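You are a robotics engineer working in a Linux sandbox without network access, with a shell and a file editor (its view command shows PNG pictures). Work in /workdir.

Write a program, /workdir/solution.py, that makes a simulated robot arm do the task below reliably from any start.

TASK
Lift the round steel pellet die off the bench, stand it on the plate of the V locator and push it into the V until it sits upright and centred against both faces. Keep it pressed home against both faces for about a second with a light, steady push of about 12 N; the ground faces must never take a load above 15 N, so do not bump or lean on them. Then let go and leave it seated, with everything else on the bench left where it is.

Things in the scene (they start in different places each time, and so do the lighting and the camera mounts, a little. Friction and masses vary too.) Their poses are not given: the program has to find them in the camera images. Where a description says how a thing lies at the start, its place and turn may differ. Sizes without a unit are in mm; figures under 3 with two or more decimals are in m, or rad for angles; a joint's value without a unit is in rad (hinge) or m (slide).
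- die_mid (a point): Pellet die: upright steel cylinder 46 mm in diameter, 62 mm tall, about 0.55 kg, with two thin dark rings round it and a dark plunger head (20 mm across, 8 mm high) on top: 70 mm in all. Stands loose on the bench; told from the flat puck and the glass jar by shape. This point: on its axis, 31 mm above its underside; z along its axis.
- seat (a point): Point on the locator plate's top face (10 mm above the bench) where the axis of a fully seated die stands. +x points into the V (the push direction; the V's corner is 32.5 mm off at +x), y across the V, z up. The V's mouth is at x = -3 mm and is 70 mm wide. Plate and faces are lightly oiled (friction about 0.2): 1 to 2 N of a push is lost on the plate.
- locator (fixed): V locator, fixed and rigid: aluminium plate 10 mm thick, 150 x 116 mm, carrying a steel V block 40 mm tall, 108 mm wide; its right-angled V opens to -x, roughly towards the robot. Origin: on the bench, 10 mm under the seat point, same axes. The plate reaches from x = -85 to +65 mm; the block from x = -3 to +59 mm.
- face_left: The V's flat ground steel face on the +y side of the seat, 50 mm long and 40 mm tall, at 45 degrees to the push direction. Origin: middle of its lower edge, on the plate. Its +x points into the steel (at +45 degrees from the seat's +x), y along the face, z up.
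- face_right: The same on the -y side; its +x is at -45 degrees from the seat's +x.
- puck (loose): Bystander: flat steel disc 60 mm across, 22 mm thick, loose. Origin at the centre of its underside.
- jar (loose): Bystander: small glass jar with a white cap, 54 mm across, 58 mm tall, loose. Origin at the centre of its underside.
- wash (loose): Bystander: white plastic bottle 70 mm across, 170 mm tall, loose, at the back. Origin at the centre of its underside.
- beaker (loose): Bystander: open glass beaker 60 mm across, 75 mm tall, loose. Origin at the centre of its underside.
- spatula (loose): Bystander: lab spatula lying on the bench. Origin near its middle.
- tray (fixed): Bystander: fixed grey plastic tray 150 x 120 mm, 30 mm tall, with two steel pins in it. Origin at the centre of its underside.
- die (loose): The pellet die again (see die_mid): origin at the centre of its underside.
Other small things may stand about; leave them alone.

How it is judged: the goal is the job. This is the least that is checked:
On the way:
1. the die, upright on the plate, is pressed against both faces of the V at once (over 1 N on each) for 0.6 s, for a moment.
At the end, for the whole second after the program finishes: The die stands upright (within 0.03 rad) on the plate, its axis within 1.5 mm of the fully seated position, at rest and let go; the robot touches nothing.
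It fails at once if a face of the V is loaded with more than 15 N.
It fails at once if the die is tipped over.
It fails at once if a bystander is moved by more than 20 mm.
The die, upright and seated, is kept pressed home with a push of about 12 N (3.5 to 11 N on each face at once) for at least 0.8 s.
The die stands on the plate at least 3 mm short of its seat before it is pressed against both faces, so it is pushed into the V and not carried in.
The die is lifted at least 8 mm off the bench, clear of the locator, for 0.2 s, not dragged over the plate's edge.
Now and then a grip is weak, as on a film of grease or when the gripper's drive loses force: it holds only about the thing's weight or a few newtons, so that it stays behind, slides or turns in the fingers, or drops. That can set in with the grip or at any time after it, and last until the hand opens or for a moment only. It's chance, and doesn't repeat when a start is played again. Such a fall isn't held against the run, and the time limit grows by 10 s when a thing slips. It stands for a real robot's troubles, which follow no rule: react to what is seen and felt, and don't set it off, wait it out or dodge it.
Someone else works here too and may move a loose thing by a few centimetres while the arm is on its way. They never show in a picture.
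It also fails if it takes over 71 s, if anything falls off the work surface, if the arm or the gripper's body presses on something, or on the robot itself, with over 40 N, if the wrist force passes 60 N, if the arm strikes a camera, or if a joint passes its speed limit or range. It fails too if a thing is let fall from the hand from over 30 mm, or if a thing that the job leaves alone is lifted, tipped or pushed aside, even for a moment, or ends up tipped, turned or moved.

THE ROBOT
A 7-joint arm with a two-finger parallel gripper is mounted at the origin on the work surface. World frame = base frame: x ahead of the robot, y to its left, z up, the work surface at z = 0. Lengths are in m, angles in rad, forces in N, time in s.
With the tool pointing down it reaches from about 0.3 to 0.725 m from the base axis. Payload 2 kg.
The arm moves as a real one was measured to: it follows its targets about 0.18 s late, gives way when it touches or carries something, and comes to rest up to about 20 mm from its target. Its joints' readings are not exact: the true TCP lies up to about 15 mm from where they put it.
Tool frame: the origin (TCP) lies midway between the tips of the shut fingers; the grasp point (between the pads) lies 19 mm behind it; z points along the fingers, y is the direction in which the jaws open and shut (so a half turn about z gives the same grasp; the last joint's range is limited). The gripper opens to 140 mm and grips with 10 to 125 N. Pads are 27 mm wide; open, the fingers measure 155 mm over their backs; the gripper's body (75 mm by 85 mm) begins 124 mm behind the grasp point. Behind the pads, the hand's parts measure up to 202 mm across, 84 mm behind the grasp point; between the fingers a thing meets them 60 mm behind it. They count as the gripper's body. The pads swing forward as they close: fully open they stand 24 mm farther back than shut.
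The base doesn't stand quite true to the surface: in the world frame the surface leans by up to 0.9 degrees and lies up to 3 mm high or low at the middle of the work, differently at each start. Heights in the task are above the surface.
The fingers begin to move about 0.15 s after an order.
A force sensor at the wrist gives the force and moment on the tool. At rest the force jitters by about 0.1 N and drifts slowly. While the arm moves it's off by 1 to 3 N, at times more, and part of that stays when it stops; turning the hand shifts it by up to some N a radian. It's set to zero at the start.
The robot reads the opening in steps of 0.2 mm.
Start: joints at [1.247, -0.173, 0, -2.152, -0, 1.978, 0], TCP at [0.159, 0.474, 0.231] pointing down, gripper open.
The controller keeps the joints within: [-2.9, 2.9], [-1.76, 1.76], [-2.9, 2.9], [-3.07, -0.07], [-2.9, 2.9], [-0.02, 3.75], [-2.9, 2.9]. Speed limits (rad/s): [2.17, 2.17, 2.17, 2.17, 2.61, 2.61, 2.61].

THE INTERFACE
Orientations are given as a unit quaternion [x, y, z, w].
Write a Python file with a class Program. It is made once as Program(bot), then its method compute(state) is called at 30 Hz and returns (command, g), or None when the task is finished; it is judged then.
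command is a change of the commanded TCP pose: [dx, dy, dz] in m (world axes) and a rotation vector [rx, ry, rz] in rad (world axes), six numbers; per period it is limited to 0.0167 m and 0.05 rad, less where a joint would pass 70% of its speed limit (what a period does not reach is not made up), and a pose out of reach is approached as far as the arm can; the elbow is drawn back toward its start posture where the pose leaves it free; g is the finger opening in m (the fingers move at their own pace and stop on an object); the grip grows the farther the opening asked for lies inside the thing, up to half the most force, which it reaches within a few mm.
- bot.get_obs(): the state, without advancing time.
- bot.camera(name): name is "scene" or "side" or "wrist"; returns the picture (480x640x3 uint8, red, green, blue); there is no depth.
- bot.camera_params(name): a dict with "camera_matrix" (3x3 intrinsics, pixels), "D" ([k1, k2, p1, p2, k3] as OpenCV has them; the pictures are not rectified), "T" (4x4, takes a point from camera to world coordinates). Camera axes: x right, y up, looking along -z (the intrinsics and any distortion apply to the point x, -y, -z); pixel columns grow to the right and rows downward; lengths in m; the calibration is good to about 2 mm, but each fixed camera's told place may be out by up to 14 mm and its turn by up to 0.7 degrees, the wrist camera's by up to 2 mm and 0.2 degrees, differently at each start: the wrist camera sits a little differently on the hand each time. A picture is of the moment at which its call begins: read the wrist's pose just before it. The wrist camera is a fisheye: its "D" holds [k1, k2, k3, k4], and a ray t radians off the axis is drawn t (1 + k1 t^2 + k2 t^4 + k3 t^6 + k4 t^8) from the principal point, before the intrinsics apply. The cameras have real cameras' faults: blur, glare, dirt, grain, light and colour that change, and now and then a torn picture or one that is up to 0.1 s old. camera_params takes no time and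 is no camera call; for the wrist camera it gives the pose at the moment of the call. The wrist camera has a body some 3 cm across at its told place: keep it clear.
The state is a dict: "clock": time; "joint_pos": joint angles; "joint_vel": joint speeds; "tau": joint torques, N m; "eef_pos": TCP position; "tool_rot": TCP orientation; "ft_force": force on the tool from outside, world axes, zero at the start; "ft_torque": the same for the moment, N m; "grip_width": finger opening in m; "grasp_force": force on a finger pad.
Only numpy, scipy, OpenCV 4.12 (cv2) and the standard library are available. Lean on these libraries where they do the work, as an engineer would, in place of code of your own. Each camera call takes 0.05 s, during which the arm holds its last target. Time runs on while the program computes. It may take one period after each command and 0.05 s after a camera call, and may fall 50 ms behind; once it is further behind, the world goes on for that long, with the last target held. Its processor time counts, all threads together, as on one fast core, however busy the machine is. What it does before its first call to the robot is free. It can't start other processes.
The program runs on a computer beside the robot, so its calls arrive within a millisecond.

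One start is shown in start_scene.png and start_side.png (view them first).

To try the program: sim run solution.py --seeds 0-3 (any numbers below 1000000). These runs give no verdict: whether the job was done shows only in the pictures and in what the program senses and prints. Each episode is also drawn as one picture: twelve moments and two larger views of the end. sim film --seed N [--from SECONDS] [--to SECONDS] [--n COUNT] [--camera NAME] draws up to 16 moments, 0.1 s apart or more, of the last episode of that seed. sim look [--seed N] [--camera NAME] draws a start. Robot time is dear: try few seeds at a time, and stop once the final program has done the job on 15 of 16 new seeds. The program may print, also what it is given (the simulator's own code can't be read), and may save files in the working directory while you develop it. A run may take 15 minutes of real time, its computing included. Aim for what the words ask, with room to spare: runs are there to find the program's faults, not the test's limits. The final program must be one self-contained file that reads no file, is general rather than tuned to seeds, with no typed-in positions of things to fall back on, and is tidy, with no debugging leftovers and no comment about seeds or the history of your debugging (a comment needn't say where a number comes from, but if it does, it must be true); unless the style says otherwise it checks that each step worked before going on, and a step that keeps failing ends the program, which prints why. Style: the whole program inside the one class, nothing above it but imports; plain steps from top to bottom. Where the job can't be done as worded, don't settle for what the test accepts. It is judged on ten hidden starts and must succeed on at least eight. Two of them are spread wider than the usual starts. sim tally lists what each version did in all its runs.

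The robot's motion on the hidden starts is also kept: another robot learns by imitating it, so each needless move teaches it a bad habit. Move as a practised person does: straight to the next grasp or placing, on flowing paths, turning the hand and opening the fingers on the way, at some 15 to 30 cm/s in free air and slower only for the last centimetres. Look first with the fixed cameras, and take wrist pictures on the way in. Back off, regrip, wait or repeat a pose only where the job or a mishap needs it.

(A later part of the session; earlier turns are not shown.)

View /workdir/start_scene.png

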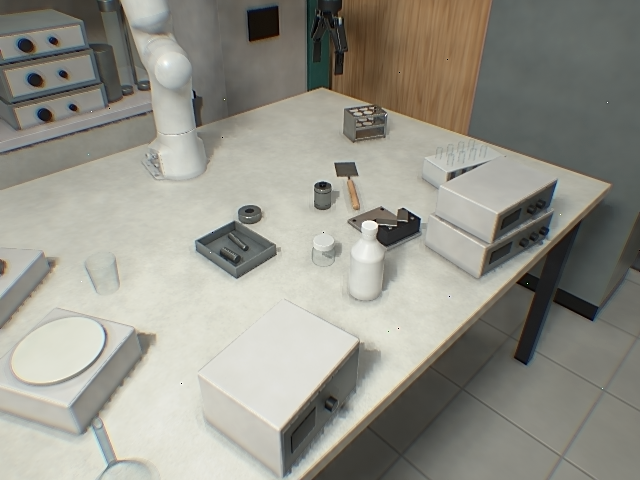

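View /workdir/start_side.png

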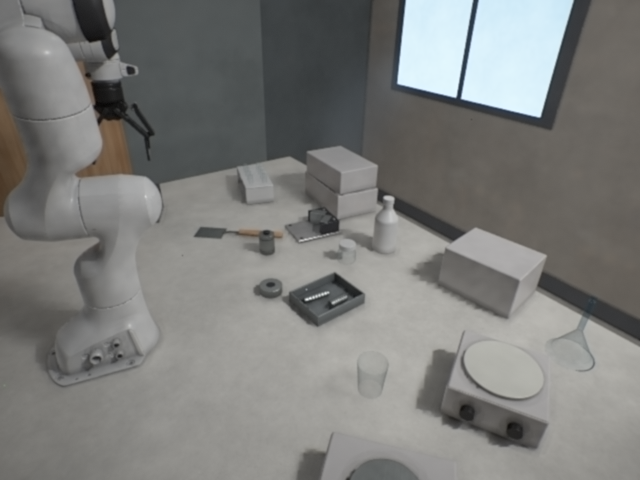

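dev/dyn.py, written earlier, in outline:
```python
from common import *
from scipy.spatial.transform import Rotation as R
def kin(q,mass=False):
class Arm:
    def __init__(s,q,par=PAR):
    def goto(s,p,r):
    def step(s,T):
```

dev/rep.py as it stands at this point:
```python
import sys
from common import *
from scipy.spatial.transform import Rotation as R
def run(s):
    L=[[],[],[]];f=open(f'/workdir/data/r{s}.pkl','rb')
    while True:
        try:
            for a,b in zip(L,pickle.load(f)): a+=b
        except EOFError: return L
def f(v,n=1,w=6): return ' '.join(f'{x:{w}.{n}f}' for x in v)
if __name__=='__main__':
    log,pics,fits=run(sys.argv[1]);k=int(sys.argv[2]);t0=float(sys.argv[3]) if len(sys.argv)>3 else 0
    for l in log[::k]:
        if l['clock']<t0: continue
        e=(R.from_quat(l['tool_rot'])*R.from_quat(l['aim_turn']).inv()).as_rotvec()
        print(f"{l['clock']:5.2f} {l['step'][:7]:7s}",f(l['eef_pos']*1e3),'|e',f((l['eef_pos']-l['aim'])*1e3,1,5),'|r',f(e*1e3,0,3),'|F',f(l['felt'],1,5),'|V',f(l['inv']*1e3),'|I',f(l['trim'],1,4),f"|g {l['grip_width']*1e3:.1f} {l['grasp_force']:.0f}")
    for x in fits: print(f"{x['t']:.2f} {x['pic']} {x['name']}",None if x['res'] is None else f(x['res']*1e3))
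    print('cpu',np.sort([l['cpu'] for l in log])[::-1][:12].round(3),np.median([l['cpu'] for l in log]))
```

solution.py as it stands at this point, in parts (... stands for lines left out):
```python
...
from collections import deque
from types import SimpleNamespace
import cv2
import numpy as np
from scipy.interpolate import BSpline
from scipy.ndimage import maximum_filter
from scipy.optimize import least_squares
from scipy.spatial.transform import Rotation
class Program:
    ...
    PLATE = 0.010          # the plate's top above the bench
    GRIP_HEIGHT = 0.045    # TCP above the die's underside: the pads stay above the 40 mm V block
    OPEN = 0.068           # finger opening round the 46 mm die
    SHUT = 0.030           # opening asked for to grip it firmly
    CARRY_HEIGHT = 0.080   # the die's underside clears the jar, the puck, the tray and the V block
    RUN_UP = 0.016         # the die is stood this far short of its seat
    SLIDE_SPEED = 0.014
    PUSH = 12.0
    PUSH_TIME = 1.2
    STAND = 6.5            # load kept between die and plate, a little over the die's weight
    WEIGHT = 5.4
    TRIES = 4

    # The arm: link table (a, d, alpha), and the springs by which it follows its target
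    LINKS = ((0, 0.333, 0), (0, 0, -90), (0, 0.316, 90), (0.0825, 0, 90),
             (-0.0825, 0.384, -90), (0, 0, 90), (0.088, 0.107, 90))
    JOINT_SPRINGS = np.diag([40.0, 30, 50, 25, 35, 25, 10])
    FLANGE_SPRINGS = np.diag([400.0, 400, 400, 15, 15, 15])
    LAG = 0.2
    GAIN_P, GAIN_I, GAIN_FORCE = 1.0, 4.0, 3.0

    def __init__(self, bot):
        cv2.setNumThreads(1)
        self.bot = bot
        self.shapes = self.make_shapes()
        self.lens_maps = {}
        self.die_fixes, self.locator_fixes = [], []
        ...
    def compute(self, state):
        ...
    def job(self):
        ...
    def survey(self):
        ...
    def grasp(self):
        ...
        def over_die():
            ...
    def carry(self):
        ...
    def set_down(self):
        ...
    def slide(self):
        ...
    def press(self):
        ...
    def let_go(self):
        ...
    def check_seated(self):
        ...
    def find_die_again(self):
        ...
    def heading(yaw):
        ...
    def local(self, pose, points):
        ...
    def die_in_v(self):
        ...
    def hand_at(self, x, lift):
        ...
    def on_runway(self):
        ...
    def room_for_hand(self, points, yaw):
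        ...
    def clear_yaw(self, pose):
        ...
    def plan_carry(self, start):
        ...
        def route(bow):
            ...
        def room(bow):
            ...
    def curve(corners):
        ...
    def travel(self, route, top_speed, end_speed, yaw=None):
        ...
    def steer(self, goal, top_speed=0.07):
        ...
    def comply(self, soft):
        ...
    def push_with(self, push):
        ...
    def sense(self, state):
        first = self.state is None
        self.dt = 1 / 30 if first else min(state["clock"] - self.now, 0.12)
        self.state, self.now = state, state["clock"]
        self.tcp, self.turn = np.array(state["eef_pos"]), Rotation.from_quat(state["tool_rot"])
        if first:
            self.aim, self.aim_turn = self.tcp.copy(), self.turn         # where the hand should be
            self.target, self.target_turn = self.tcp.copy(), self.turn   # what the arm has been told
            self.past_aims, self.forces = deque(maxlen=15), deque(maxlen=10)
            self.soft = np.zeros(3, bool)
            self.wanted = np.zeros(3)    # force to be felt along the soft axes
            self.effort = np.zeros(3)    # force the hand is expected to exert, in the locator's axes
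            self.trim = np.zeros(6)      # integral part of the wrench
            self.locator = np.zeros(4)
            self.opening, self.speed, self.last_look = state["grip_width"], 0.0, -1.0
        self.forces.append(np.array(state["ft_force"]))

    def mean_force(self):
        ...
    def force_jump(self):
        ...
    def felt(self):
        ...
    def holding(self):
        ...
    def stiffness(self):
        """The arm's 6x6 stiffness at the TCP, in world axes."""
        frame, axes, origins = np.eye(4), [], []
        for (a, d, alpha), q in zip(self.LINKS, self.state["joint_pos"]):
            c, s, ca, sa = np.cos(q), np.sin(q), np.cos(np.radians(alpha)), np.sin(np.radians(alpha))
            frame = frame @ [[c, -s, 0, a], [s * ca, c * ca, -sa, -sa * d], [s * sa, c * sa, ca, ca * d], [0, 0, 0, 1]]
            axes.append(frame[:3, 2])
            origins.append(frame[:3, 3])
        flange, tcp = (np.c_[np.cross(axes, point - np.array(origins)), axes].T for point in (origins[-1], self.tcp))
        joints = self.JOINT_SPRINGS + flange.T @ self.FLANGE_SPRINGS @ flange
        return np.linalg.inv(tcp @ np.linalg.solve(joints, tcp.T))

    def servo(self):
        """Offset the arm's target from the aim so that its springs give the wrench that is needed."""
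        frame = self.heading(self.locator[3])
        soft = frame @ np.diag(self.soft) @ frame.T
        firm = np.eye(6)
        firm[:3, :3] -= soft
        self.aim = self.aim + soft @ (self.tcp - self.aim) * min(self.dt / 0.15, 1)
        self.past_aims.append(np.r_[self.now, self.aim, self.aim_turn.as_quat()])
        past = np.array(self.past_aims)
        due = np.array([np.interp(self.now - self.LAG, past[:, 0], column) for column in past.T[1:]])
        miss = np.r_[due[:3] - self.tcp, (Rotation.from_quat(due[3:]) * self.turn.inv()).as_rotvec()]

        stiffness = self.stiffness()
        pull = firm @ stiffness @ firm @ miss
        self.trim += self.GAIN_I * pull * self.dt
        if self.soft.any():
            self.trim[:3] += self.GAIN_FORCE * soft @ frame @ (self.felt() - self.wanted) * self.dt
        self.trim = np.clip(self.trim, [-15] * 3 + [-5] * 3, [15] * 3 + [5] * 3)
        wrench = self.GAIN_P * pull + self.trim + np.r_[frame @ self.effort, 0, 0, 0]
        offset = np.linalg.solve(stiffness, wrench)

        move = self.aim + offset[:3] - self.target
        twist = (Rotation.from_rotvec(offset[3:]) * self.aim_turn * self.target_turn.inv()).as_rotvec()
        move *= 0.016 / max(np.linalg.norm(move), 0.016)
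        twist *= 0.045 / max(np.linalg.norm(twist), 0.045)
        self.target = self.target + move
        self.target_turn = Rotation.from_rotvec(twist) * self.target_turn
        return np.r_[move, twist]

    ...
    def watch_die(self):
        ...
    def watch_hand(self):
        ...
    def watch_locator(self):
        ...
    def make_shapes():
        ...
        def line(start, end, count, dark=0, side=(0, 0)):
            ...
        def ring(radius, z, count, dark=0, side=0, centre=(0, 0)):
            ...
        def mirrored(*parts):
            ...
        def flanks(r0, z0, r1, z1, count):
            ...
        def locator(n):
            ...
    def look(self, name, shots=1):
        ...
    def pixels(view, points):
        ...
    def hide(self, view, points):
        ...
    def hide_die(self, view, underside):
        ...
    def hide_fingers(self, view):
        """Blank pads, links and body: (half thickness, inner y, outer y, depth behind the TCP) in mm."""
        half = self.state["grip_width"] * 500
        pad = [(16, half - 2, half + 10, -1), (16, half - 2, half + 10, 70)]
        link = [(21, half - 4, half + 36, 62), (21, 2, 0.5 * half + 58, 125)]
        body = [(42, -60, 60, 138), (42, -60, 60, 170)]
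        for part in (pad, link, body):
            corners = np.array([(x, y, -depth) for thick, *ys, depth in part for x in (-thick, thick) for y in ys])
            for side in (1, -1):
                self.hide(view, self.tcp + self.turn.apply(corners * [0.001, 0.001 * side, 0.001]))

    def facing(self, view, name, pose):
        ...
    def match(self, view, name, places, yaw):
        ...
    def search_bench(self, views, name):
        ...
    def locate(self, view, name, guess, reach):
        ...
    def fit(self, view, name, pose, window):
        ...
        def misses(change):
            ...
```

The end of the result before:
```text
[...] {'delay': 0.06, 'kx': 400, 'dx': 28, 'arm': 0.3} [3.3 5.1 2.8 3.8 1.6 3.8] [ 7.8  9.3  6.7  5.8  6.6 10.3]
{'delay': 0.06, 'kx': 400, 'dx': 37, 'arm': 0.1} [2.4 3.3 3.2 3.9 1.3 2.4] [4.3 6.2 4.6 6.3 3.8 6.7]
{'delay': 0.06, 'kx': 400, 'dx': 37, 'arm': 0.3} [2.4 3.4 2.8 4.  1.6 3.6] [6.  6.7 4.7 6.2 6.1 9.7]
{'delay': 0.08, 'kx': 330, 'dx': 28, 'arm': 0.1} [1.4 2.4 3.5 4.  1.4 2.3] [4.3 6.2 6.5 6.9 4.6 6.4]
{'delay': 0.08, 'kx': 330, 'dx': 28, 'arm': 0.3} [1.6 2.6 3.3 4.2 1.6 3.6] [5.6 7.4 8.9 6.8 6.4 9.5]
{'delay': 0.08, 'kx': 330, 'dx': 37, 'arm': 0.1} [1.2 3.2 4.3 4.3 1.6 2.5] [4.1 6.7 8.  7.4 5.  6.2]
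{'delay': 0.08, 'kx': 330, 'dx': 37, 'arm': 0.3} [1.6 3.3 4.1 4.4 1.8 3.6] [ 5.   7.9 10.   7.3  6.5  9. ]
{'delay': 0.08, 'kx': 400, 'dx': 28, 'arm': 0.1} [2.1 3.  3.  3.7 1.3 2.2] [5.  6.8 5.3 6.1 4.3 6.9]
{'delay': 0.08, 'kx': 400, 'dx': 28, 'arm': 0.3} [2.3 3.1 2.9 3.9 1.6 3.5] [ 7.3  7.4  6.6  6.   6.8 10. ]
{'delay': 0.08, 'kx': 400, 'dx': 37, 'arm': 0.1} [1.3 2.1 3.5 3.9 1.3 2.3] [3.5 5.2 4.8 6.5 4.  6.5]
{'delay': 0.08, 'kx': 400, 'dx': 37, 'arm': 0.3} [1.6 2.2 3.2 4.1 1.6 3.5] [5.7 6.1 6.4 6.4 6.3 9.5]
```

```bash
cd /workdir; python3 - <<'E'
s=open('solution.py').read()
def rep(a,b):
    global s
    assert s.count(a)==1,(s.count(a),a); s=s.replace(a,b)
def between(a,b,new):
    global s
    i=s.index(a);j=s.index(b,i);s=s[:i]+new+s[j:]
between('        pad = [(16','            for side in (1, -1):','''        pad = [(half - 1.5, half + 10, -2), (half - 1.5, half + 10, 65)]
        inner_link = [(half - 2, half + 18, 50), (half / 2 - 6, half / 2 + 17, 140)]
        outer_link = [(half + 5, half + 35, 72), (half / 2 + 10, half / 2 + 51, 140)]
        body = [(0, 70, 141), (0, 70, 160)]
        for part in (pad, inner_link, outer_link, body):
            corners = np.array([(x, y, -depth) for *ys, depth in part for x in (-14, 14) for y in ys])
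''')
rep('(half thickness, inner y, outer y, depth behind the TCP)','(inner y, outer y, depth behind the TCP)')
rep('    LAG = 0.2\n    GAIN_P, GAIN_I, GAIN_FORCE = 1.0, 4.0, 3.0','    JOINT_FRICTION = 0.8 * np.array([0.8, 1.2, 0.7, 1.05, 0.6, 0.55, 0.45])\n    LAG = 0.21\n    GAIN_P, GAIN_I, GAIN_FORCE = 0.0, 2.0, 2.0\n    SIG=0.002')
rep('''        return np.linalg.inv(tcp @ np.linalg.solve(joints, tcp.T))''','''        return np.linalg.inv(tcp @ np.linalg.solve(joints, tcp.T)), np.linalg.pinv(tcp)''')
rep('''        stiffness = self.stiffness()
''','''        stiffness, to_joints = self.stiffness()
        if len(past) > 1:
            led = np.r_[past[-1, 1:4] - past[-2, 1:4], (self.aim_turn * Rotation.from_quat(past[-2, 4:]).inv()).as_rotvec()]
            self.rubbing = np.clip(self.rubbing + to_joints @ firm @ led / self.SIG, -1, 1)
        friction = to_joints.T @ (self.JOINT_FRICTION * self.rubbing)
''')
rep('self.GAIN_P * pull + self.trim +','self.GAIN_P * pull + self.trim + friction +')
rep("            self.locator = np.zeros(4)\n","            self.rubbing = np.zeros(7)   # which way each joint last moved, -1 to 1\n            self.locator = np.zeros(4)\n")
open('solution.py','w').write(s)
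E
cd dev; cat > loc.py <<'E'
import sys,io,contextlib;sys.path.insert(0,'/workdir')
from dyn import *
import solution
from rep import f
def episode(seed,over={},verbose=0,slip=None):
    g=np.random.default_rng(seed)
    par={**PAR,'delay':g.uniform(.055,.085),'kx':g.uniform(340,420),'fr':PAR['fr']*g.uniform(.75,1.3,7)}
    a=Arm(Q0,par);W=type('W',(),{})();W.die=np.array([g.uniform(.43,.66),g.uniform(-.13,.13),0]);W.held=None
    L=np.array([g.uniform(.5,.66),g.choice([-1,1])*g.uniform(.2,.3),0,g.uniform(-.4,.4)]);H=solution.Program.heading(L[3])
    W.F=np.zeros(3);W.faces=np.zeros(2);W.N=0;W.an=np.zeros((20,3));W.w=.14;m=g.uniform(4.8,6);mu=g.uniform(.15,.27)
    pts=[(.023*np.cos(t),.023*np.sin(t),0) for t in np.arange(8)*np.pi/4]
    nV=[np.array([-1,-1,0])/2**.5,np.array([-1,1,0])/2**.5]
    pts=np.array(pts+[(-.023*n[0],-.023*n[1],z) for n in nV for z in(0.001,.04)])
    nor=np.array([(0,0,1)]*8+[n for n in nV for z in(0,1)])@H.T;kk=np.array([2500.]*8+[8000.]*4);W.an=np.zeros((12,3))
    def env(p,r,v,h):
        if W.held is None: W.F=np.zeros(3);W.faces=np.zeros(2);return np.zeros(6)
        W.die=p+r@W.held[0];W.R=r@W.held[1];X=W.die+pts@(W.R@H).T;loc=(X-L[:3])@H
        on=(np.abs(loc[:,1])<.058)&(loc[:,0]>-.085)
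        pen=np.r_[np.where(on[:8],.01,0)-X[:8,2],[(loc[8+i,0]+(1 if i<2 else -1)*loc[8+i,1]-.03253)/2**.5*(on[8+i] and W.die[2]<.04) for i in range(4)]]
        V=v[:3]+np.cross(v[3:],X-p);vn=(V*nor).sum(1);N=np.maximum(kk*pen-kk*.004*vn,0)*(pen>0)
        W.an-=(V-vn[:,None]*nor)*h*3000;n=np.linalg.norm(W.an,axis=1);W.an*=np.minimum(1,mu*N/(n+1e-9))[:,None]
        Fs=N[:,None]*nor+W.an;W.faces=np.array([N[8:10].sum(),N[10:].sum()]);W.N=N[:8].sum()
        W.F=Fs.sum(0)-[0,0,m];return np.r_[W.F,np.cross(X-p,Fs).sum(0)]
    a.env=env;bias=np.zeros(3);lerr=np.r_[g.normal(0,.0012,3),g.normal(0,.01)];derr=g.normal(0,.001,3)
    class P(solution.Program):
        def look(s,n,shots=1):
            s.last_look=s.now;a.step(.05*shots)
        def hide_die(s,*x):pass
        def search_bench(s,v,n): return {'die':np.r_[W.die+np.r_[g.normal(0,.007,2),0],0],'locator':L+np.r_[g.normal(0,.007,2),0,.05],'bottle':np.array([.8,0,0,0])}[n],1
        def locate(s,v,n,gu,r): return np.r_[W.die+derr+g.normal(0,.0004,3),0] if n=='die' else L+lerr+g.normal(0,.0004,4)
    for k,v in over.items(): setattr(P,k,v)
    p=P(None);cp,cr,_=kin(a.q);cr=R.from_matrix(cr);out=io.StringIO();T={};peak=0;held=0;best=0;gh=[];tilt=0;res={};minN=99;zmax=0
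    while a.t<50:
        x,r,J=kin(a.q);sp=np.linalg.norm((J@a.v)[:3]);bias+=-bias*sp*.3+g.normal(0,1,3)*np.sqrt(sp*.3*2)*.8
        st=dict(clock=a.t,eef_pos=x,tool_rot=R.from_matrix(r).as_quat(),joint_pos=a.q.copy(),joint_vel=a.v.copy(),ft_force=W.F+bias+g.normal(0,.12+3*sp,3),grip_width=W.w,grasp_force=64. if W.held else 0.)
        with contextlib.redirect_stdout(out): c=p.compute(st)
        if c is None: break
        try: step=p.steps.gi_yieldfrom.__name__
        except: step='?'
        T[step]=T.get(step,0)+1/30
        cp=cp+c[0][:3];cr=R.from_rotvec(c[0][3:])*cr;a.goto(cp,cr);a.step(1/30)
        gh.append(c[1]);go=gh[max(len(gh)-5,0)];W.w+=np.clip(go-W.w,-.007,.007)
        if W.w<.046:
            W.w=.0427
            if W.held is None:
                o=r.T@(W.die-x);res.setdefault('grasp',o*1e3);o[1]=0;W.held=(o,r.T)
        elif W.held is not None:
            W.held=None;res['end']=(W.die-L[:3])@H*1e3
        peak=max(peak,W.faces.max());ok=((W.faces>3.5)&(W.faces<11)).all();held=held+1/30 if ok else 0;best=max(best,held)
        if ok: tilt=max(tilt,np.arccos(min(W.R[2,2],1)));minN=min(minN,W.N)
        zmax=max(zmax,W.die[2])
        if verbose and len(gh)%verbose==0:
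            e=(R.from_matrix(r)*p.aim_turn.inv()).as_rotvec()@H
            print(f'{a.t:5.2f} {step[:7]:7s}',f(x*1e3),'|e',f((x-p.aim)@H*1e3,1,5),'|r',f(e*1e3,0,3),'|F',f(W.F@H,1,5),'|V',f((W.die-L[:3])@H*1e3),'|I',f(p.trim,1,4),'|',f(W.faces,1,4),'%.1f'%W.N)
    return f"{seed} T{a.t:5.1f} "+' '.join(f'{k[:5]}{v:4.1f}' for k,v in T.items() if k not in('survey','?'))+f" |grasp {f(res.get('grasp',[]),1,4)} |end {f(res.get('end',[]),1,4)} |peak {peak:.1f} held {best:.1f} tilt {tilt:.3f} N {minN:.1f} zmax {zmax*1e3:.0f} "+'; '.join(l for l in out.getvalue().splitlines() if l[0] in 'TS')
def job(a): return episode(*a)
if __name__=='__main__':
    if sys.argv[1].isdigit(): print(episode(int(sys.argv[1]),eval(sys.argv[3]) if len(sys.argv)>3 else {},int(sys.argv[2])))
    else:
        from multiprocessing import Pool
        with Pool(4) as p:
            for o in sys.argv[1:]:
                print(o)
                for r in p.map(job,[(s,eval(o)) for s in range(8)]): print(r)
E
export OMP_NUM_THREADS=1; time python3 loc.py "{}" "dict(GAIN_P=1,GAIN_I=4,JOINT_FRICTION=0)"; python3 loc.py 0 4
```

```text
{}
0 T 16.5 grasp 3.8 carry 2.4 set_d 0.7 slide 1.7 press 5.5 let_g 1.2 check 0.0 |grasp -0.7 -1.4 43.9 |end  0.2  0.1  9.8 |peak 10.8 held 4.2 tilt 0.008 N 5.1 zmax 91 
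1 T 13.9 grasp 3.4 carry 1.9 set_d 0.7 slide 1.8 press 3.7 let_g 1.2 |grasp -0.9  0.3 45.3 |end -1.1  0.2  9.8 |peak 13.3 held 1.8 tilt 0.015 N 5.4 zmax 94 
2 T 14.9 grasp 3.8 carry 2.0 set_d 0.7 slide 1.7 press 4.3 let_g 1.2 |grasp -0.0 -0.4 44.1 |end -0.4  0.2  9.7 |peak 10.3 held 3.7 tilt 0.008 N 7.3 zmax 90 
3 T 14.4 grasp 3.7 carry 2.0 set_d 0.7 slide 2.0 press 3.8 let_g 1.2 |grasp -0.8 -1.1 43.8 |end  0.1  0.0  9.8 |peak 13.1 held 1.8 tilt 0.012 N 5.9 zmax 90 
4 T 13.3 grasp 3.5 carry 1.6 set_d 0.7 slide 1.6 press 3.5 let_g 1.2 |grasp  1.2 -0.1 42.9 |end -0.3  0.1  9.8 |peak 10.4 held 3.3 tilt 0.013 N 5.0 zmax 92 
5 T 15.2 grasp 3.9 carry 2.6 set_d 0.8 slide 1.9 press 3.8 let_g 1.2 |grasp -0.5 -0.0 43.1 |end -0.0 -0.1  9.7 |peak 12.1 held 2.0 tilt 0.011 N 6.5 zmax 91 
6 T 15.2 grasp 3.9 carry 2.8 set_d 0.8 slide 1.8 press 3.4 let_g 1.2 |grasp  1.8 -4.2 42.7 |end -0.6  0.7  9.8 |peak 13.5 held 1.6 tilt 0.017 N 6.4 zmax 92 
7 T 14.9 grasp 3.9 carry 2.2 set_d 0.7 slide 1.7 press 4.1 let_g 1.2 |grasp  0.3 -2.1 44.6 |end -0.5  0.0  9.8 |peak 10.2 held 3.8 tilt 0.011 N 3.5 zmax 90 
dict(GAIN_P=1,GAIN_I=4,JOINT_FRICTION=0)
0 T 15.9 grasp 3.7 carry 2.3 set_d 0.8 slide 1.5 press 5.3 let_g 1.2 |grasp -1.0  0.4 42.0 |end -0.2  0.3  9.7 |peak 7.6 held 5.0 tilt 0.005 N 6.3 zmax 91 
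1 T 13.3 grasp 3.3 carry 1.9 set_d 0.3 slide 1.7 press 3.7 let_g 1.2 |grasp -1.7 -0.9 43.0 |end -0.5  0.2  9.8 |peak 13.8 held 1.8 tilt 0.012 N 5.5 zmax 95 
2 T 14.2 grasp 3.8 carry 2.0 set_d 0.6 slide 1.7 press 3.6 let_g 1.2 |grasp -1.5 -0.2 45.9 |end  0.0  0.1  9.7 |peak 12.3 held 2.2 tilt 0.009 N 7.5 zmax 91 
3 T 14.1 grasp 3.8 carry 2.0 set_d 0.7 slide 1.8 press 3.5 let_g 1.2 |grasp -2.6 -1.1 44.0 |end -0.0 -0.0  9.8 |peak 14.1 held 1.4 tilt 0.009 N 5.4 zmax 90 
4 T 12.8 grasp 3.4 carry 1.6 set_d 0.0 slide 1.4 press 3.9 let_g 1.2 check 0.0 |grasp -1.0  3.6 42.2 |end -0.5 -0.3  9.8 |peak 9.4 held 3.5 tilt 0.004 N 5.8 zmax 94 
5 T 15.1 grasp 4.1 carry 2.6 set_d 0.7 slide 1.6 press 3.9 let_g 1.2 |grasp -2.1 -3.7 45.2 |end -1.0 -0.7  9.8 |peak 11.8 held 1.7 tilt 0.008 N 6.2 zmax 91 
6 T 14.8 grasp 4.0 carry 2.8 set_d 0.8 slide 1.7 press 3.2 let_g 1.2 |grasp  0.9 -3.2 42.4 |end  0.1  0.1  9.8 |peak 16.8 held 0.4 tilt 0.011 N 6.7 zmax 95 
7 T 15.1 grasp 3.8 carry 2.2 set_d 0.6 slide 1.6 press 4.6 let_g 1.2 |grasp -1.0  0.9 46.4 |end -0.1  0.1  9.8 |peak 10.5 held 4.4 tilt 0.010 N 2.6 zmax 91 
 0.43 grasp    159.0  473.8  230.8 |e  -8.3   9.8   0.5 |r  -0   0   2 |F   0.0   0.0   0.0 |V  194.3  254.3    0.0 |I  0.4 -0.5 -0.1  0.2  0.1  0.0 |  0.0  0.0 0.0
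 0.57 grasp    162.6  471.9  231.0 |e -16.7  21.1   1.5 |r   0   0   6 |F   0.0   0.0   0.0 |V  194.3  254.3    0.0 |I  0.7 -1.1 -0.2  0.4  0.2  0.0 |  0.0  0.0 0.0
 0.70 grasp    174.6  463.9  230.7 |e -23.6  31.6   2.6 |r  -1   0  22 |F   0.0   0.0   0.0 |V  194.3  254.3    0.0 |I  0.7 -1.8 -0.4  0.6  0.1  0.1 |  0.0  0.0 0.0
 0.83 grasp    193.8  449.0  229.8 |e -30.2  40.4   3.6 |r  -3   1  54 |F   0.0   0.0   0.0 |V  194.3  254.3    0.0 |I  0.3 -2.5 -0.7  0.9  0.0  0.1 |  0.0  0.0 0.0
 0.97 grasp    219.1  428.0  228.4 |e -33.2  43.7   4.4 |r  -5   3  88 |F   0.0   0.0   0.0 |V  194.3  254.3    0.0 |I -0.5 -3.1 -1.1  1.2 -0.2  0.1 |  0.0  0.0 0.0
 1.10 grasp    248.0  403.2  226.6 |e -33.3  42.5   5.1 |r  -3   2 112 |F   0.0   0.0   0.0 |V  194.3  254.3    0.0 |I -1.4 -3.5 -1.5  1.4 -0.5  0.1 |  0.0  0.0 0.0
 1.23 grasp    276.5  377.6  224.2 |e -33.9  40.6   5.6 |r  -0   1 131 |F   0.0   0.0   0.0 |V  194.3  254.3    0.0 |I -2.2 -3.3 -1.8  1.4 -0.8  0.2 |  0.0  0.0 0.0
 1.37 grasp    303.7  352.9  221.4 |e -35.7  39.8   6.0 |r   4   1 154 |F   0.0   0.0   0.0 |V  194.3  254.3    0.0 |I -2.7 -2.6 -1.9  1.2 -0.9  0.1 |  0.0  0.0 0.0
 1.50 grasp    330.2  329.0  218.5 |e -37.9  39.9   6.6 |r   8   1 167 |F   0.0   0.0   0.0 |V  194.3  254.3    0.0 |I -2.8 -1.5 -2.0  0.8 -1.0  0.1 |  0.0  0.0 0.0
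 1.63 grasp    355.9  306.0  214.3 |e -40.7  41.0   6.6 |r  11  -1 169 |F   0.0   0.0   0.0 |V  194.3  254.3    0.0 |I -2.4 -0.1 -1.9  0.3 -0.9 -0.0 |  0.0  0.0 0.0
 1.77 grasp    381.5  283.4  208.4 |e -43.6  42.4   5.4 |r  11   0 163 |F   0.0   0.0   0.0 |V  194.3  254.3    0.0 |I -1.3  1.3 -1.5 -0.2 -0.5 -0.1 |  0.0  0.0 0.0
 1.90 grasp    409.5  260.7  203.5 |e -43.9  43.2   5.8 |r   8   0 152 |F   0.0   0.0   0.0 |V  194.3  254.3    0.0 |I  0.2  2.5 -0.9 -0.7  0.0 -0.1 |  0.0  0.0 0.0
 2.03 grasp    439.3  236.9  199.2 |e -42.6  42.4   7.7 |r   2  -1 135 |F   0.0   0.0   0.0 |V  194.3  254.3    0.0 |I  1.6  3.5 -0.4 -1.0  0.5 -0.2 |  0.0  0.0 0.0
 2.17 grasp    467.7  215.3  194.5 |e -40.8  42.3   9.8 |r   5   1 109 |F   0.0   0.0   0.0 |V  194.3  254.3    0.0 |I  3.0  4.1 -0.1 -1.3  1.0 -0.2 |  0.0  0.0 0.0
 2.35 grasp    504.4  187.3  186.6 |e -42.3  40.8  12.3 |r   4   2  66 |F   0.0   0.0   0.0 |V  194.3  254.3    0.0 |I  4.6  4.5  0.0 -1.4  1.5 -0.2 |  0.0  0.0 0.0
 2.53 grasp    540.2  164.6  177.9 |e -37.1  40.4  15.1 |r   9   1  23 |F   0.0   0.0   0.0 |V  194.3  254.3    0.0 |I  7.1  4.2 -0.3 -1.3  2.3 -0.1 |  0.0  0.0 0.0
 2.67 grasp    565.6  146.6  169.5 |e -30.9  35.6  15.9 |r   5   1   3 |F   0.0   0.0   0.0 |V  194.3  254.3    0.0 |I  8.9  3.8 -0.5 -1.2  2.8 -0.1 |  0.0  0.0 0.0
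 2.85 grasp    598.0  122.2  155.2 |e -20.8  25.9  15.9 |r   0   0  -6 |F   0.0   0.0   0.0 |V  194.3  254.3    0.0 |I  9.8  3.4 -0.6 -1.1  3.1  0.0 |  0.0  0.0 0.0
 3.03 grasp    622.8  102.7  140.0 |e -12.2  16.5  17.1 |r  -5   0  -5 |F   0.0   0.0   0.0 |V  194.3  254.3    0.0 |I  9.4  3.0 -0.4 -0.9  3.0  0.1 |  0.0  0.0 0.0
 3.17 grasp    635.4   91.9  129.1 |e  -6.7   9.4  18.7 |r -10   0  -2 |F   0.0   0.0   0.0 |V  194.3  254.3    0.0 |I  8.7  2.8 -0.3 -0.8  2.8  0.1 |  0.0  0.0 0.0
 3.35 grasp    646.8   84.5  112.3 |e   1.3   2.8  17.0 |r  -8  -0   5 |F   0.0   0.0   0.0 |V  194.3  254.3    0.0 |I  7.2  2.4 -0.3 -0.6  2.3  0.1 |  0.0  0.0 0.0
 3.53 grasp    650.9   83.0   95.9 |e   5.1   0.6  13.4 |r  -6  -1   7 |F   0.0   0.0   0.0 |V  194.3  254.3    0.0 |I  5.4  1.9 -0.2 -0.4  1.7  0.1 |  0.0  0.0 0.0
 3.67 grasp    652.0   83.2   87.2 |e   6.2   0.7  14.0 |r  -6   0   6 |F   0.0   0.0   0.0 |V  194.3  254.3    0.0 |I  3.5  1.4 -0.1 -0.2  1.0  0.1 |  0.0  0.0 0.0
 3.85 grasp    652.0   83.9   76.0 |e   6.1   1.5  15.6 |r  -5  -1   4 |F   0.0   0.0   0.0 |V  194.3  254.3    0.0 |I  0.7  0.6 -0.2 -0.0  0.1  0.0 |  0.0  0.0 0.0
 4.03 grasp    650.3   83.3   63.8 |e   4.4   1.4  14.2 |r  -1  -2   2 |F   0.0   0.0   0.0 |V  194.3  254.3    0.0 |I -1.4  0.0 -0.6  0.1 -0.7  0.0 |  0.0  0.0 0.0
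 4.17 grasp    648.7   82.1   54.9 |e   2.5   0.5   7.7 |r  -1  -1   1 |F   0.0   0.0   0.0 |V  194.3  254.3    0.0 |I -2.3 -0.2 -0.8  0.2 -1.0  0.0 |  0.0  0.0 0.0
 4.35 grasp    646.7   80.8   46.1 |e   0.4  -0.5   0.3 |r  -2   2   0 |F   0.0   0.0   0.0 |V  194.3  254.3    0.0 |I -2.9 -0.3 -0.8  0.2 -1.2  0.0 |  0.0  0.0 0.0
 4.48 grasp    646.1   80.8   44.1 |e  -0.2  -0.4  -1.3 |r  -1   2   0 |F   0.0   0.0   0.0 |V  194.3  254.3    0.0 |I -3.1 -0.3 -0.5  0.3 -1.3  0.0 |  0.0  0.0 0.0
 4.62 carry    646.2   81.1   43.7 |e  -0.1  -0.1  -3.4 |r   0   2   0 |F  -0.5   0.2   1.6 |V  194.5  253.0   -0.3 |I -3.4 -0.3 -0.2  0.2 -1.4  0.0 |  0.0  0.0 6.6
 4.75 carry    646.3   81.1   43.9 |e   0.3   0.2 -13.2 |r   1   1  -0 |F   0.0   0.0  -5.0 |V  194.7  253.0    0.1 |I -3.6 -0.3  0.0  0.2 -1.4  0.0 |  0.0  0.0 0.0
 4.88 carry    646.5   80.5   46.1 |e   1.7   1.1 -29.7 |r  -2   0   2 |F   0.0   0.0  -5.0 |V  194.7  252.1    3.8 |I -3.7 -0.3  0.5  0.2 -1.5  0.0 |  0.0  0.0 0.0
 5.02 carry    645.4   80.0   58.0 |e   6.3   7.3 -43.6 |r  -4   0   3 |F   0.0   0.0  -5.0 |V  193.1  251.9   18.2 |I -3.7 -0.2  1.4  0.2 -1.3 -0.0 |  0.0  0.0 0.0
 5.20 carry    640.6   75.1   92.0 |e  21.7  27.7 -31.2 |r  -2   0   6 |F   0.0   0.0  -5.0 |V  187.1  246.9   54.1 |I -3.0 -0.4  2.4  0.2 -1.0 -0.0 |  0.0  0.0 0.0
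 5.33 carry    637.9   62.9  118.1 |e  36.0  38.3  -5.5 |r  -2 -10   1 |F   0.0   0.0  -5.0 |V  182.2  231.7   78.8 |I -3.3 -0.9  2.8  0.3 -1.0 -0.1 |  0.0  0.0 0.0
 5.47 carry    628.8   36.1  133.0 |e  41.5  35.7   9.4 |r  -4 -18  -4 |F   0.0   0.0  -5.0 |V  165.1  205.8   90.4 |I -4.7 -1.5  2.1  0.5 -1.3 -0.0 |  0.0  0.0 0.0
 5.60 carry    609.0    4.6  135.0 |e  35.5  30.5  11.4 |r  -0  -6  -7 |F   0.0   0.0  -5.0 |V  138.6  178.9   90.5 |I -6.2 -1.4  0.4  0.4 -1.9  0.0 |  0.0  0.0 0.0
 5.73 carry    589.1  -24.5  130.9 |e  29.9  27.6   7.3 |r   2   3  -7 |F   0.0   0.0  -5.0 |V  114.0  154.7   85.8 |I -7.3 -0.5 -1.1  0.2 -2.5  0.0 |  0.0  0.0 0.0
 5.87 carry    571.3  -49.8  125.7 |e  27.0  28.2   2.1 |r   2   6  -6 |F   0.0   0.0  -5.0 |V   92.2  133.7   80.9 |I -7.7  0.5 -1.9 -0.1 -2.8  0.0 |  0.0  0.0 0.0
 6.00 carry    555.0  -72.8  122.3 |e  26.0  30.7  -1.3 |r   2   7  -4 |F   0.0   0.0  -5.0 |V   72.3  114.2   78.0 |I -7.7  1.3 -1.9 -0.3 -2.9  0.1 |  0.0  0.0 0.0
 6.18 carry    534.3 -104.3  121.3 |e  23.3  31.4  -2.8 |r   3   5  -3 |F   0.0   0.0  -5.0 |V   46.7   87.3   77.5 |I -7.2  1.8 -1.6 -0.5 -2.8  0.1 |  0.0  0.0 0.0
 6.32 carry    521.7 -124.1  122.4 |e  22.2  32.0  -1.9 |r   6   2  -2 |F   0.0   0.0  -5.0 |V   31.2   70.0   78.7 |I -6.9  1.8 -1.4 -0.5 -2.7  0.1 |  0.0  0.0 0.0
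 6.50 carry    505.5 -153.6  124.2 |e  18.6  27.5   4.3 |r   8  -2  -2 |F   0.0   0.0  -5.0 |V   10.7   45.0   80.5 |I -6.1  1.6 -1.3 -0.5 -2.5  0.1 |  0.0  0.0 0.0
 6.68 carry    492.3 -179.4  122.1 |e  11.1  18.0  18.2 |r   9  -8  -2 |F   0.0   0.0  -5.0 |V   -6.4   21.9   77.0 |I -5.1  1.4 -1.4 -0.6 -2.1  0.1 |  0.0  0.0 0.0
 6.82 carry    485.4 -192.9  115.3 |e   4.2  10.0  24.4 |r   8 -12  -1 |F   0.0   0.0  -5.0 |V  -14.2   11.7   69.0 |I -4.1  1.4 -1.8 -0.6 -1.7  0.1 |  0.0  0.0 0.0
 7.00 carry    481.0 -201.4   97.1 |e  -1.5   4.3  20.8 |r   9 -14   1 |F   0.0   0.0  -5.0 |V  -19.3    5.3   50.3 |I -2.0  1.2 -2.8 -0.6 -1.0  0.1 |  0.0  0.0 0.0
 7.18 carry    480.9 -203.9   78.1 |e  -2.7   2.3  11.2 |r   5  -7   0 |F   0.0   0.0  -5.0 |V  -20.0    2.5   31.4 |I -0.2  0.8 -3.2 -0.5 -0.4  0.1 |  0.0  0.0 0.0
 7.32 set_dow  480.5 -206.2   67.3 |e  -3.5   0.2   3.1 |r  -1   2   0 |F   0.0   0.0  -5.0 |V  -20.9    0.6   21.5 |I  0.5  0.7 -3.0 -0.4 -0.1  0.1 |  0.0  0.0 0.0
 7.45 set_dow  480.9 -206.1   60.3 |e  -3.1   0.3  -0.5 |r  -3   6   1 |F   0.0   0.0  -5.0 |V  -20.6    0.9   15.4 |I  0.9  0.6 -2.2 -0.3  0.0  0.0 |  0.0  0.0 0.0
 7.58 set_dow  481.6 -205.1   57.0 |e  -2.2   1.2  -0.4 |r  -3   7   2 |F   0.0   0.0  -5.0 |V  -19.5    1.8   12.7 |I  1.0  0.5 -1.1 -0.2  0.1  0.0 |  0.0  0.0 0.0
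 7.72 set_dow  482.7 -204.2   55.7 |e  -1.0   1.9   1.6 |r  -2   5   2 |F   0.0   0.0  -5.0 |V  -18.3    2.4   11.6 |I  1.0  0.2 -0.4 -0.1  0.1  0.0 |  0.0  0.0 0.0
 7.85 set_dow  483.5 -204.2   54.7 |e  -0.1   1.8   4.0 |r  -0   2   2 |F   0.0   0.0  -5.0 |V  -17.4    2.1   10.5 |I  1.0 -0.1 -0.1  0.0  0.2  0.0 |  0.0  0.0 0.0
 7.98 slide    484.0 -204.6   53.6 |e  -0.7   1.2   2.7 |r   1  -1   1 |F  -1.5   1.0   2.2 |V  -17.0    1.8    9.6 |I  1.1 -0.3 -0.3  0.1  0.2  0.0 |  0.0  0.0 7.2
 8.12 slide    484.0 -204.7   53.4 |e  -2.5   1.1   0.9 |r   3  -2   1 |F  -2.2   0.8   4.4 |V  -16.9    1.7    9.5 |I  1.1 -0.3  0.4  0.0  0.2  0.0 |  0.0  0.0 9.4
 8.25 slide    484.4 -204.8   53.6 |e  -4.1   0.9   0.4 |r   3  -3   1 |F  -1.7   0.5   1.9 |V  -16.5    1.6    9.7 |I  1.4 -0.4  1.2 -0.0  0.3 -0.0 |  0.0  0.0 6.9
 8.38 slide    484.9 -204.9   53.6 |e  -5.4   0.8   0.2 |r   4  -1   2 |F  -1.4   0.5   0.8 |V  -16.0    1.4    9.7 |I  2.0 -0.4  1.5  0.0  0.5 -0.0 |  0.0  0.0 5.9
 8.52 slide    486.5 -205.1   53.6 |e  -5.7   0.3   0.1 |r   2   0   4 |F  -1.3   0.5   0.5 |V  -14.2    0.8    9.7 |I  2.7 -0.5  1.6  0.1  0.7 -0.0 |  0.0  0.0 5.5
 8.65 slide    489.0 -205.2   53.6 |e  -5.2  -0.3   0.0 |r  -1   2   7 |F  -1.3   0.3   0.2 |V  -11.8    0.1    9.7 |I  3.3 -0.6  1.6  0.1  0.9 -0.1 |  0.0  0.0 5.3
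 8.78 slide    491.7 -205.2   53.7 |e  -4.4  -0.8   0.0 |r  -2   2   7 |F  -1.3   0.2   0.1 |V   -9.1   -0.5    9.7 |I  3.8 -0.6  1.6  0.2  1.0 -0.1 |  0.0  0.0 5.1
 8.92 slide    494.3 -205.1   53.7 |e  -3.7  -1.1   0.0 |r  -3   1   7 |F  -1.2   0.1  -0.1 |V   -6.5   -0.8    9.8 |I  4.0 -0.6  1.6  0.3  1.0 -0.2 |  0.0  0.0 5.0
 9.05 slide    496.6 -204.9   53.7 |e  -3.2  -1.3   0.0 |r  -3   1   6 |F  -1.3   0.1  -0.1 |V   -4.2   -1.0    9.8 |I  4.1 -0.5  1.5  0.3  1.0 -0.2 |  0.0  0.0 5.0
 9.18 slide    498.7 -204.6   53.7 |e  -3.1  -1.4  -0.0 |r  -2   0   5 |F  -1.3  -0.0   0.0 |V   -2.2   -1.0    9.7 |I  4.1 -0.4  1.5  0.3  1.0 -0.2 |  0.0  0.0 5.0
 9.32 slide    500.5 -204.2   53.6 |e  -3.1  -1.4  -0.0 |r  -2   0   5 |F  -2.5  -0.2   1.4 |V   -0.7   -0.9    9.7 |I  4.0 -0.3  1.4  0.3  1.0 -0.3 |  0.0  1.4 6.2
 9.45 slide    500.7 -204.1   53.6 |e  -4.7  -1.3  -0.0 |r  -0   3   5 |F  -2.8   0.1   1.1 |V   -0.7   -0.8    9.7 |I  4.1 -0.1  1.7  0.3  1.0 -0.3 |  0.0  2.1 5.8
 9.58 slide    501.0 -203.9   53.6 |e  -6.2  -1.1  -0.0 |r   2   5   4 |F  -3.2   0.2   1.0 |V   -0.3   -0.4    9.7 |I  4.3  0.2  1.9  0.2  1.0 -0.3 |  0.0  2.5 5.9
 9.72 press    501.5 -203.3   53.6 |e  -4.0  -0.4  -0.0 |r   4   7   4 |F  -4.6  -0.1   1.2 |V    0.1    0.0    9.7 |I  4.5  0.2  2.1  0.1  0.8 -0.4 |  1.5  3.1 5.9
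 9.85 press    501.7 -203.3   53.6 |e  -1.3  -0.2  -0.0 |r   5   8   4 |F  -9.3   1.8   2.9 |V    0.3   -0.0    9.7 |I  3.9  0.0  2.6 -0.2  0.4 -0.4 |  3.5  5.9 7.0
 9.98 press    501.8 -203.3   53.6 |e  -0.5  -0.1  -0.0 |r   5   8   3 |F  -9.7   2.2   2.9 |V    0.3   -0.0    9.7 |I  2.9  0.1  3.4 -0.4  0.1 -0.4 |  3.5  6.1 7.0
10.12 press    501.8 -203.3   53.6 |e  -0.2  -0.0  -0.0 |r   5   8   3 |F -10.5   2.5   2.6 |V    0.3   -0.0    9.7 |I  2.1  0.4  4.1 -0.7 -0.3 -0.4 |  3.7  6.7 6.9
10.25 press    501.8 -203.3   53.6 |e  -0.0  -0.0   0.0 |r   5   7   3 |F -11.4   2.5   2.0 |V    0.4   -0.0    9.7 |I  1.4  0.7  4.8 -1.0 -0.7 -0.5 |  4.1  7.4 6.5
10.38 press    501.9 -203.3   53.6 |e   0.0  -0.0   0.0 |r   5   7   3 |F -12.2   2.4   1.4 |V    0.4   -0.0    9.7 |I  0.7  1.1  5.3 -1.3 -1.1 -0.5 |  4.5  7.9 6.1
10.52 press    501.9 -203.3   53.6 |e   0.0  -0.0   0.0 |r   5   7   3 |F -13.1   2.4   1.0 |V    0.5   -0.0    9.7 |I  0.1  1.4  5.7 -1.5 -1.4 -0.5 |  5.0  8.6 5.9
10.65 press    502.0 -203.3   53.6 |e   0.0  -0.0   0.0 |r   5   7   3 |F -14.7   2.8   1.1 |V    0.6   -0.1    9.7 |I -0.6  1.8  6.0 -1.8 -1.8 -0.6 |  5.7  9.7 6.0
10.78 press    502.0 -203.3   53.6 |e   0.0  -0.0   0.0 |r   5   7   3 |F -15.2   3.0   1.0 |V    0.6   -0.1    9.7 |I -1.6  2.1  6.4 -2.1 -2.1 -0.6 |  5.9 10.2 5.9
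10.92 press    502.0 -203.3   53.6 |e   0.0  -0.0   0.0 |r   5   7   3 |F -15.4   3.2   0.8 |V    0.6   -0.1    9.7 |I -2.6  2.6  6.7 -2.4 -2.5 -0.6 |  5.9 10.3 5.8
11.05 press    502.1 -203.3   53.6 |e   0.0  -0.0   0.0 |r   5   7   3 |F -15.4   3.3   0.7 |V    0.6   -0.1    9.7 |I -3.8  3.0  7.0 -2.7 -2.8 -0.6 |  6.0 10.5 5.7
11.18 press    502.1 -203.3   53.6 |e   0.0  -0.0   0.0 |r   5   7   3 |F -15.5   3.4   0.5 |V    0.6   -0.1    9.7 |I -4.9  3.4  7.2 -3.0 -3.2 -0.7 |  6.0 10.6 5.6
11.32 press    502.1 -203.3   53.6 |e   0.0  -0.0   0.0 |r   5   7   3 |F -15.5   3.5   0.4 |V    0.6   -0.1    9.7 |I -6.1  3.9  7.4 -3.3 -3.5 -0.7 |  6.0 10.7 5.6
11.45 press    502.1 -203.4   53.6 |e   0.0  -0.0   0.0 |r   5   7   3 |F -15.6   3.5   0.3 |V    0.6   -0.1    9.7 |I -7.2  4.4  7.5 -3.6 -3.9 -0.7 |  6.0 10.7 5.5
11.58 press    502.1 -203.4   53.6 |e   0.0  -0.0   0.0 |r   5   6   3 |F -15.6   3.5   0.3 |V    0.7   -0.1    9.7 |I -8.4  4.9  7.6 -3.9 -4.2 -0.8 |  6.0 10.7 5.5
11.72 press    502.1 -203.4   53.6 |e   0.0  -0.0   0.0 |r   5   6   3 |F -15.6   3.5   0.2 |V    0.7   -0.1    9.7 |I -9.6  5.4  7.8 -4.2 -4.6 -0.8 |  6.0 10.8 5.4
11.85 press    502.1 -203.4   53.6 |e  -0.0  -0.0  -0.0 |r   5   6   3 |F -15.6   3.5   0.4 |V    0.7   -0.1    9.7 |I -10.8  5.9  7.9 -4.5 -4.9 -0.8 |  6.0 10.7 5.5
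11.98 press    502.0 -203.3   53.6 |e  -0.0   0.0  -0.0 |r   5   6   3 |F -15.4   3.1   0.5 |V    0.7   -0.1    9.7 |I -12.0  6.4  8.0 -4.8 -5.0 -0.9 |  6.0 10.5 5.8
12.12 press    502.0 -203.3   53.6 |e  -0.0   0.0  -0.0 |r   5   4   2 |F -14.7   2.7   0.4 |V    0.7   -0.1    9.7 |I -13.1  6.8  8.2 -5.0 -5.0 -0.9 |  6.0 10.1 5.9
12.25 press    502.0 -203.3   53.6 |e  -0.0   0.0  -0.0 |r   5   4   1 |F -14.0   2.2   0.2 |V    0.7   -0.1    9.7 |I -13.9  7.1  8.4 -5.0 -5.0 -0.9 |  6.0  9.7 5.8
12.38 press    501.9 -203.3   53.6 |e  -0.0   0.0   0.0 |r   5   3  -0 |F -13.4   1.7   0.0 |V    0.7   -0.0    9.7 |I -14.6  7.3  8.5 -5.0 -5.0 -0.9 |  6.1  9.3 5.7
12.52 press    501.9 -203.3   53.6 |e  -0.0   0.0   0.0 |r   5   3  -1 |F -12.9   1.4  -0.1 |V    0.6   -0.0    9.7 |I -15.0  7.4  8.5 -5.0 -5.0 -0.9 |  6.1  9.0 5.6
12.65 press    501.9 -203.3   53.6 |e  -0.0   0.0   0.0 |r   5   3  -1 |F -12.8   1.3  -0.2 |V    0.6   -0.0    9.7 |I -15.0  7.5  8.5 -5.0 -5.0 -0.9 |  6.2  8.9 5.6
12.78 press    501.9 -203.3   53.6 |e  -0.0   0.0   0.0 |r   5   3  -1 |F -12.8   1.3  -0.2 |V    0.6   -0.0    9.7 |I -15.0  7.5  8.5 -5.0 -5.0 -0.9 |  6.2  8.9 5.6
12.92 press    501.9 -203.3   53.6 |e  -0.0   0.0   0.0 |r   5   3  -2 |F -12.8   1.2  -0.2 |V    0.6   -0.0    9.7 |I -15.0  7.6  8.5 -5.0 -5.0 -0.9 |  6.2  8.8 5.6
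13.05 press    501.9 -203.3   53.6 |e  -0.0   0.0   0.0 |r   5   3  -2 |F -12.7   1.2  -0.2 |V    0.6   -0.0    9.7 |I -15.0  7.6  8.5 -5.0 -5.0 -0.9 |  6.2  8.8 5.6
13.18 press    501.9 -203.3   53.6 |e  -0.0   0.0   0.0 |r   5   3  -2 |F -12.7   1.2  -0.3 |V    0.6   -0.0    9.7 |I -15.0  7.7  8.4 -5.0 -5.0 -0.9 |  6.2  8.8 5.6
13.32 press    501.9 -203.3   53.6 |e  -0.0   0.0   0.0 |r   5   3  -2 |F -12.7   1.2  -0.3 |V    0.6   -0.0    9.7 |I -15.0  7.8  8.4 -5.0 -5.0 -0.9 |  6.2  8.8 5.6
13.45 press    501.9 -203.3   53.6 |e  -0.0   0.0   0.0 |r   5   3  -2 |F -12.6   1.2  -0.3 |V    0.6   -0.0    9.7 |I -15.0  7.8  8.4 -5.0 -5.0 -1.0 |  6.2  8.8 5.6
13.58 press    501.9 -203.3   53.6 |e  -0.0   0.0   0.0 |r   5   3  -2 |F -12.6   1.2  -0.3 |V    0.6   -0.0    9.7 |I -15.0  7.8  8.4 -5.0 -5.0 -1.0 |  6.2  8.7 5.5
13.72 press    501.9 -203.3   53.6 |e  -0.0   0.0   0.0 |r   5   3  -2 |F -12.6   1.2  -0.3 |V    0.6   -0.0    9.7 |I -15.0  7.9  8.4 -5.0 -5.0 -1.0 |  6.2  8.7 5.5
13.85 press    501.9 -203.3   53.6 |e  -0.0   0.0  -0.0 |r   5   3  -2 |F -12.0   0.9  -0.0 |V    0.6    0.0    9.7 |I -15.0  7.9  8.3 -5.0 -5.0 -1.0 |  6.2  8.5 5.7
13.98 press    501.8 -203.3   53.6 |e  -0.0   0.0  -0.0 |r   5   3  -2 |F  -9.9   0.5  -0.3 |V    0.6    0.0    9.7 |I -15.0  7.7  8.3 -5.0 -5.0 -1.0 |  5.8  7.5 5.5
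14.12 press    501.7 -203.3   53.6 |e  -0.1   0.0   0.0 |r   5   3  -3 |F  -7.2   0.6  -0.7 |V    0.5    0.0    9.7 |I -15.0  7.4  8.3 -5.0 -5.0 -1.0 |  4.8  6.1 5.3
14.25 press    501.6 -203.3   53.7 |e  -0.1   0.0   0.0 |r   5   3  -3 |F  -4.6   0.8  -1.0 |V    0.4    0.1    9.7 |I -15.0  7.2  8.1 -5.0 -5.0 -0.9 |  3.4  4.7 5.1
14.38 press    501.5 -203.3   53.7 |e  -0.1   0.0   0.0 |r   5   3  -4 |F  -2.4   1.0  -1.2 |V    0.2    0.1    9.8 |I -15.0  7.0  7.8 -5.0 -5.0 -0.9 |  2.1  3.4 4.7
14.52 press    501.4 -203.3   53.7 |e  -0.1   0.0   0.0 |r   5   2  -4 |F  -2.4   1.1  -1.0 |V    0.2    0.1    9.8 |I -15.0  7.0  7.5 -5.0 -5.0 -0.9 |  2.1  3.3 4.8
14.65 press    501.4 -203.3   53.7 |e  -0.0   0.0  -0.0 |r   5   2  -4 |F  -2.3   1.1  -0.8 |V    0.2    0.1    9.8 |I -15.0  7.0  7.3 -5.0 -5.0 -0.9 |  2.0  3.3 5.0
14.78 press    501.4 -203.3   53.7 |e  -0.0   0.0  -0.0 |r   5   2  -4 |F  -2.3   1.2  -0.7 |V    0.2    0.1    9.7 |I -15.0  7.0  7.1 -5.0 -5.0 -0.9 |  2.0  3.3 5.1
14.92 press    501.4 -203.3   53.7 |e  -0.0   0.0  -0.0 |r   5   2  -4 |F  -2.3   1.2  -0.6 |V    0.2    0.1    9.7 |I -15.0  7.0  7.0 -5.0 -5.0 -0.9 |  2.0  3.3 5.2
15.05 press    501.4 -203.3   53.7 |e  -0.0  -0.0  -0.0 |r   5   2  -4 |F  -2.2   1.2  -0.5 |V    0.2    0.1    9.7 |I -15.0  7.0  6.9 -5.0 -5.0 -0.9 |  2.0  3.3 5.2
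15.18 let_go   501.4 -203.3   53.6 |e   0.0   0.0   0.0 |r   5   2  -4 |F  -2.2   1.2  -0.4 |V    0.2    0.1    9.7 |I -15.0  7.1  6.9 -5.0 -5.0 -0.9 |  2.0  3.3 5.3
15.32 let_go   501.4 -203.3   53.7 |e  -0.0   0.0   0.0 |r   5   2  -4 |F  -1.3   0.9  -1.7 |V    0.2    0.1    9.8 |I -15.0  7.5  7.0 -5.0 -5.0 -0.9 |  1.3  2.4 4.1
15.45 let_go   503.8 -204.4   54.9 |e   2.1  -1.5  -0.4 |r   1  -5  -4 |F   0.0   0.0   0.0 |V    0.2    0.1    9.8 |I -15.0  7.8  7.0 -5.0 -5.0 -0.9 |  0.0  0.0 4.1
15.58 let_go   505.7 -205.9   58.3 |e   3.7  -3.3  -7.0 |r  -6 -10  -5 |F   0.0   0.0   0.0 |V    0.2    0.1    9.8 |I -15.0  8.1  6.8 -5.0 -5.0 -0.9 |  0.0  0.0 4.1
15.72 let_go   507.2 -208.8   67.1 |e   4.7  -6.4 -13.7 |r -23 -14 -17 |F   0.0   0.0   0.0 |V    0.2    0.1    9.8 |I -14.3  7.6  5.3 -4.5 -4.9 -0.7 |  0.0  0.0 4.1
15.85 let_go   507.9 -207.4   79.5 |e   5.6  -5.2 -14.6 |r -27 -19 -22 |F   0.0   0.0   0.0 |V    0.2    0.1    9.8 |I -12.8  6.5  3.5 -3.5 -4.5 -0.5 |  0.0  0.0 4.1
15.98 let_go   505.0 -203.4   91.9 |e   3.5  -0.7 -12.5 |r -16 -21 -18 |F   0.0   0.0   0.0 |V    0.2    0.1    9.8 |I -10.8  5.0  2.3 -2.5 -3.8 -0.3 |  0.0  0.0 4.1
16.12 let_go   501.1 -200.1  102.3 |e   0.2   3.2  -9.8 |r  -3 -21 -11 |F   0.0   0.0   0.0 |V    0.2    0.1    9.8 |I -8.3  3.6  1.5 -1.6 -2.9 -0.1 |  0.0  0.0 4.1
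16.25 let_go   498.2 -198.6  110.2 |e  -2.3   5.3  -6.7 |r   5 -20  -6 |F   0.0   0.0   0.0 |V    0.2    0.1    9.8 |I -5.3  2.2  0.9 -1.0 -1.8 -0.0 |  0.0  0.0 4.1
16.38 let_go   497.8 -198.5  115.9 |e  -2.7   5.4  -2.7 |r   8 -17  -3 |F   0.0   0.0   0.0 |V    0.2    0.1    9.8 |I -2.5  1.1  0.6 -0.5 -0.8  0.0 |  0.0  0.0 4.1
0 T 16.5 grasp 3.8 carry 2.4 set_d 0.7 slide 1.7 press 5.5 let_g 1.2 check 0.0 |grasp -0.7 -1.4 43.9 |end  0.2  0.1  9.8 |peak 10.8 held 4.2 tilt 0.008 N 5.1 zmax 91 

real	0m22.994s
user	1m17.409s
sys	0m0.239s
```

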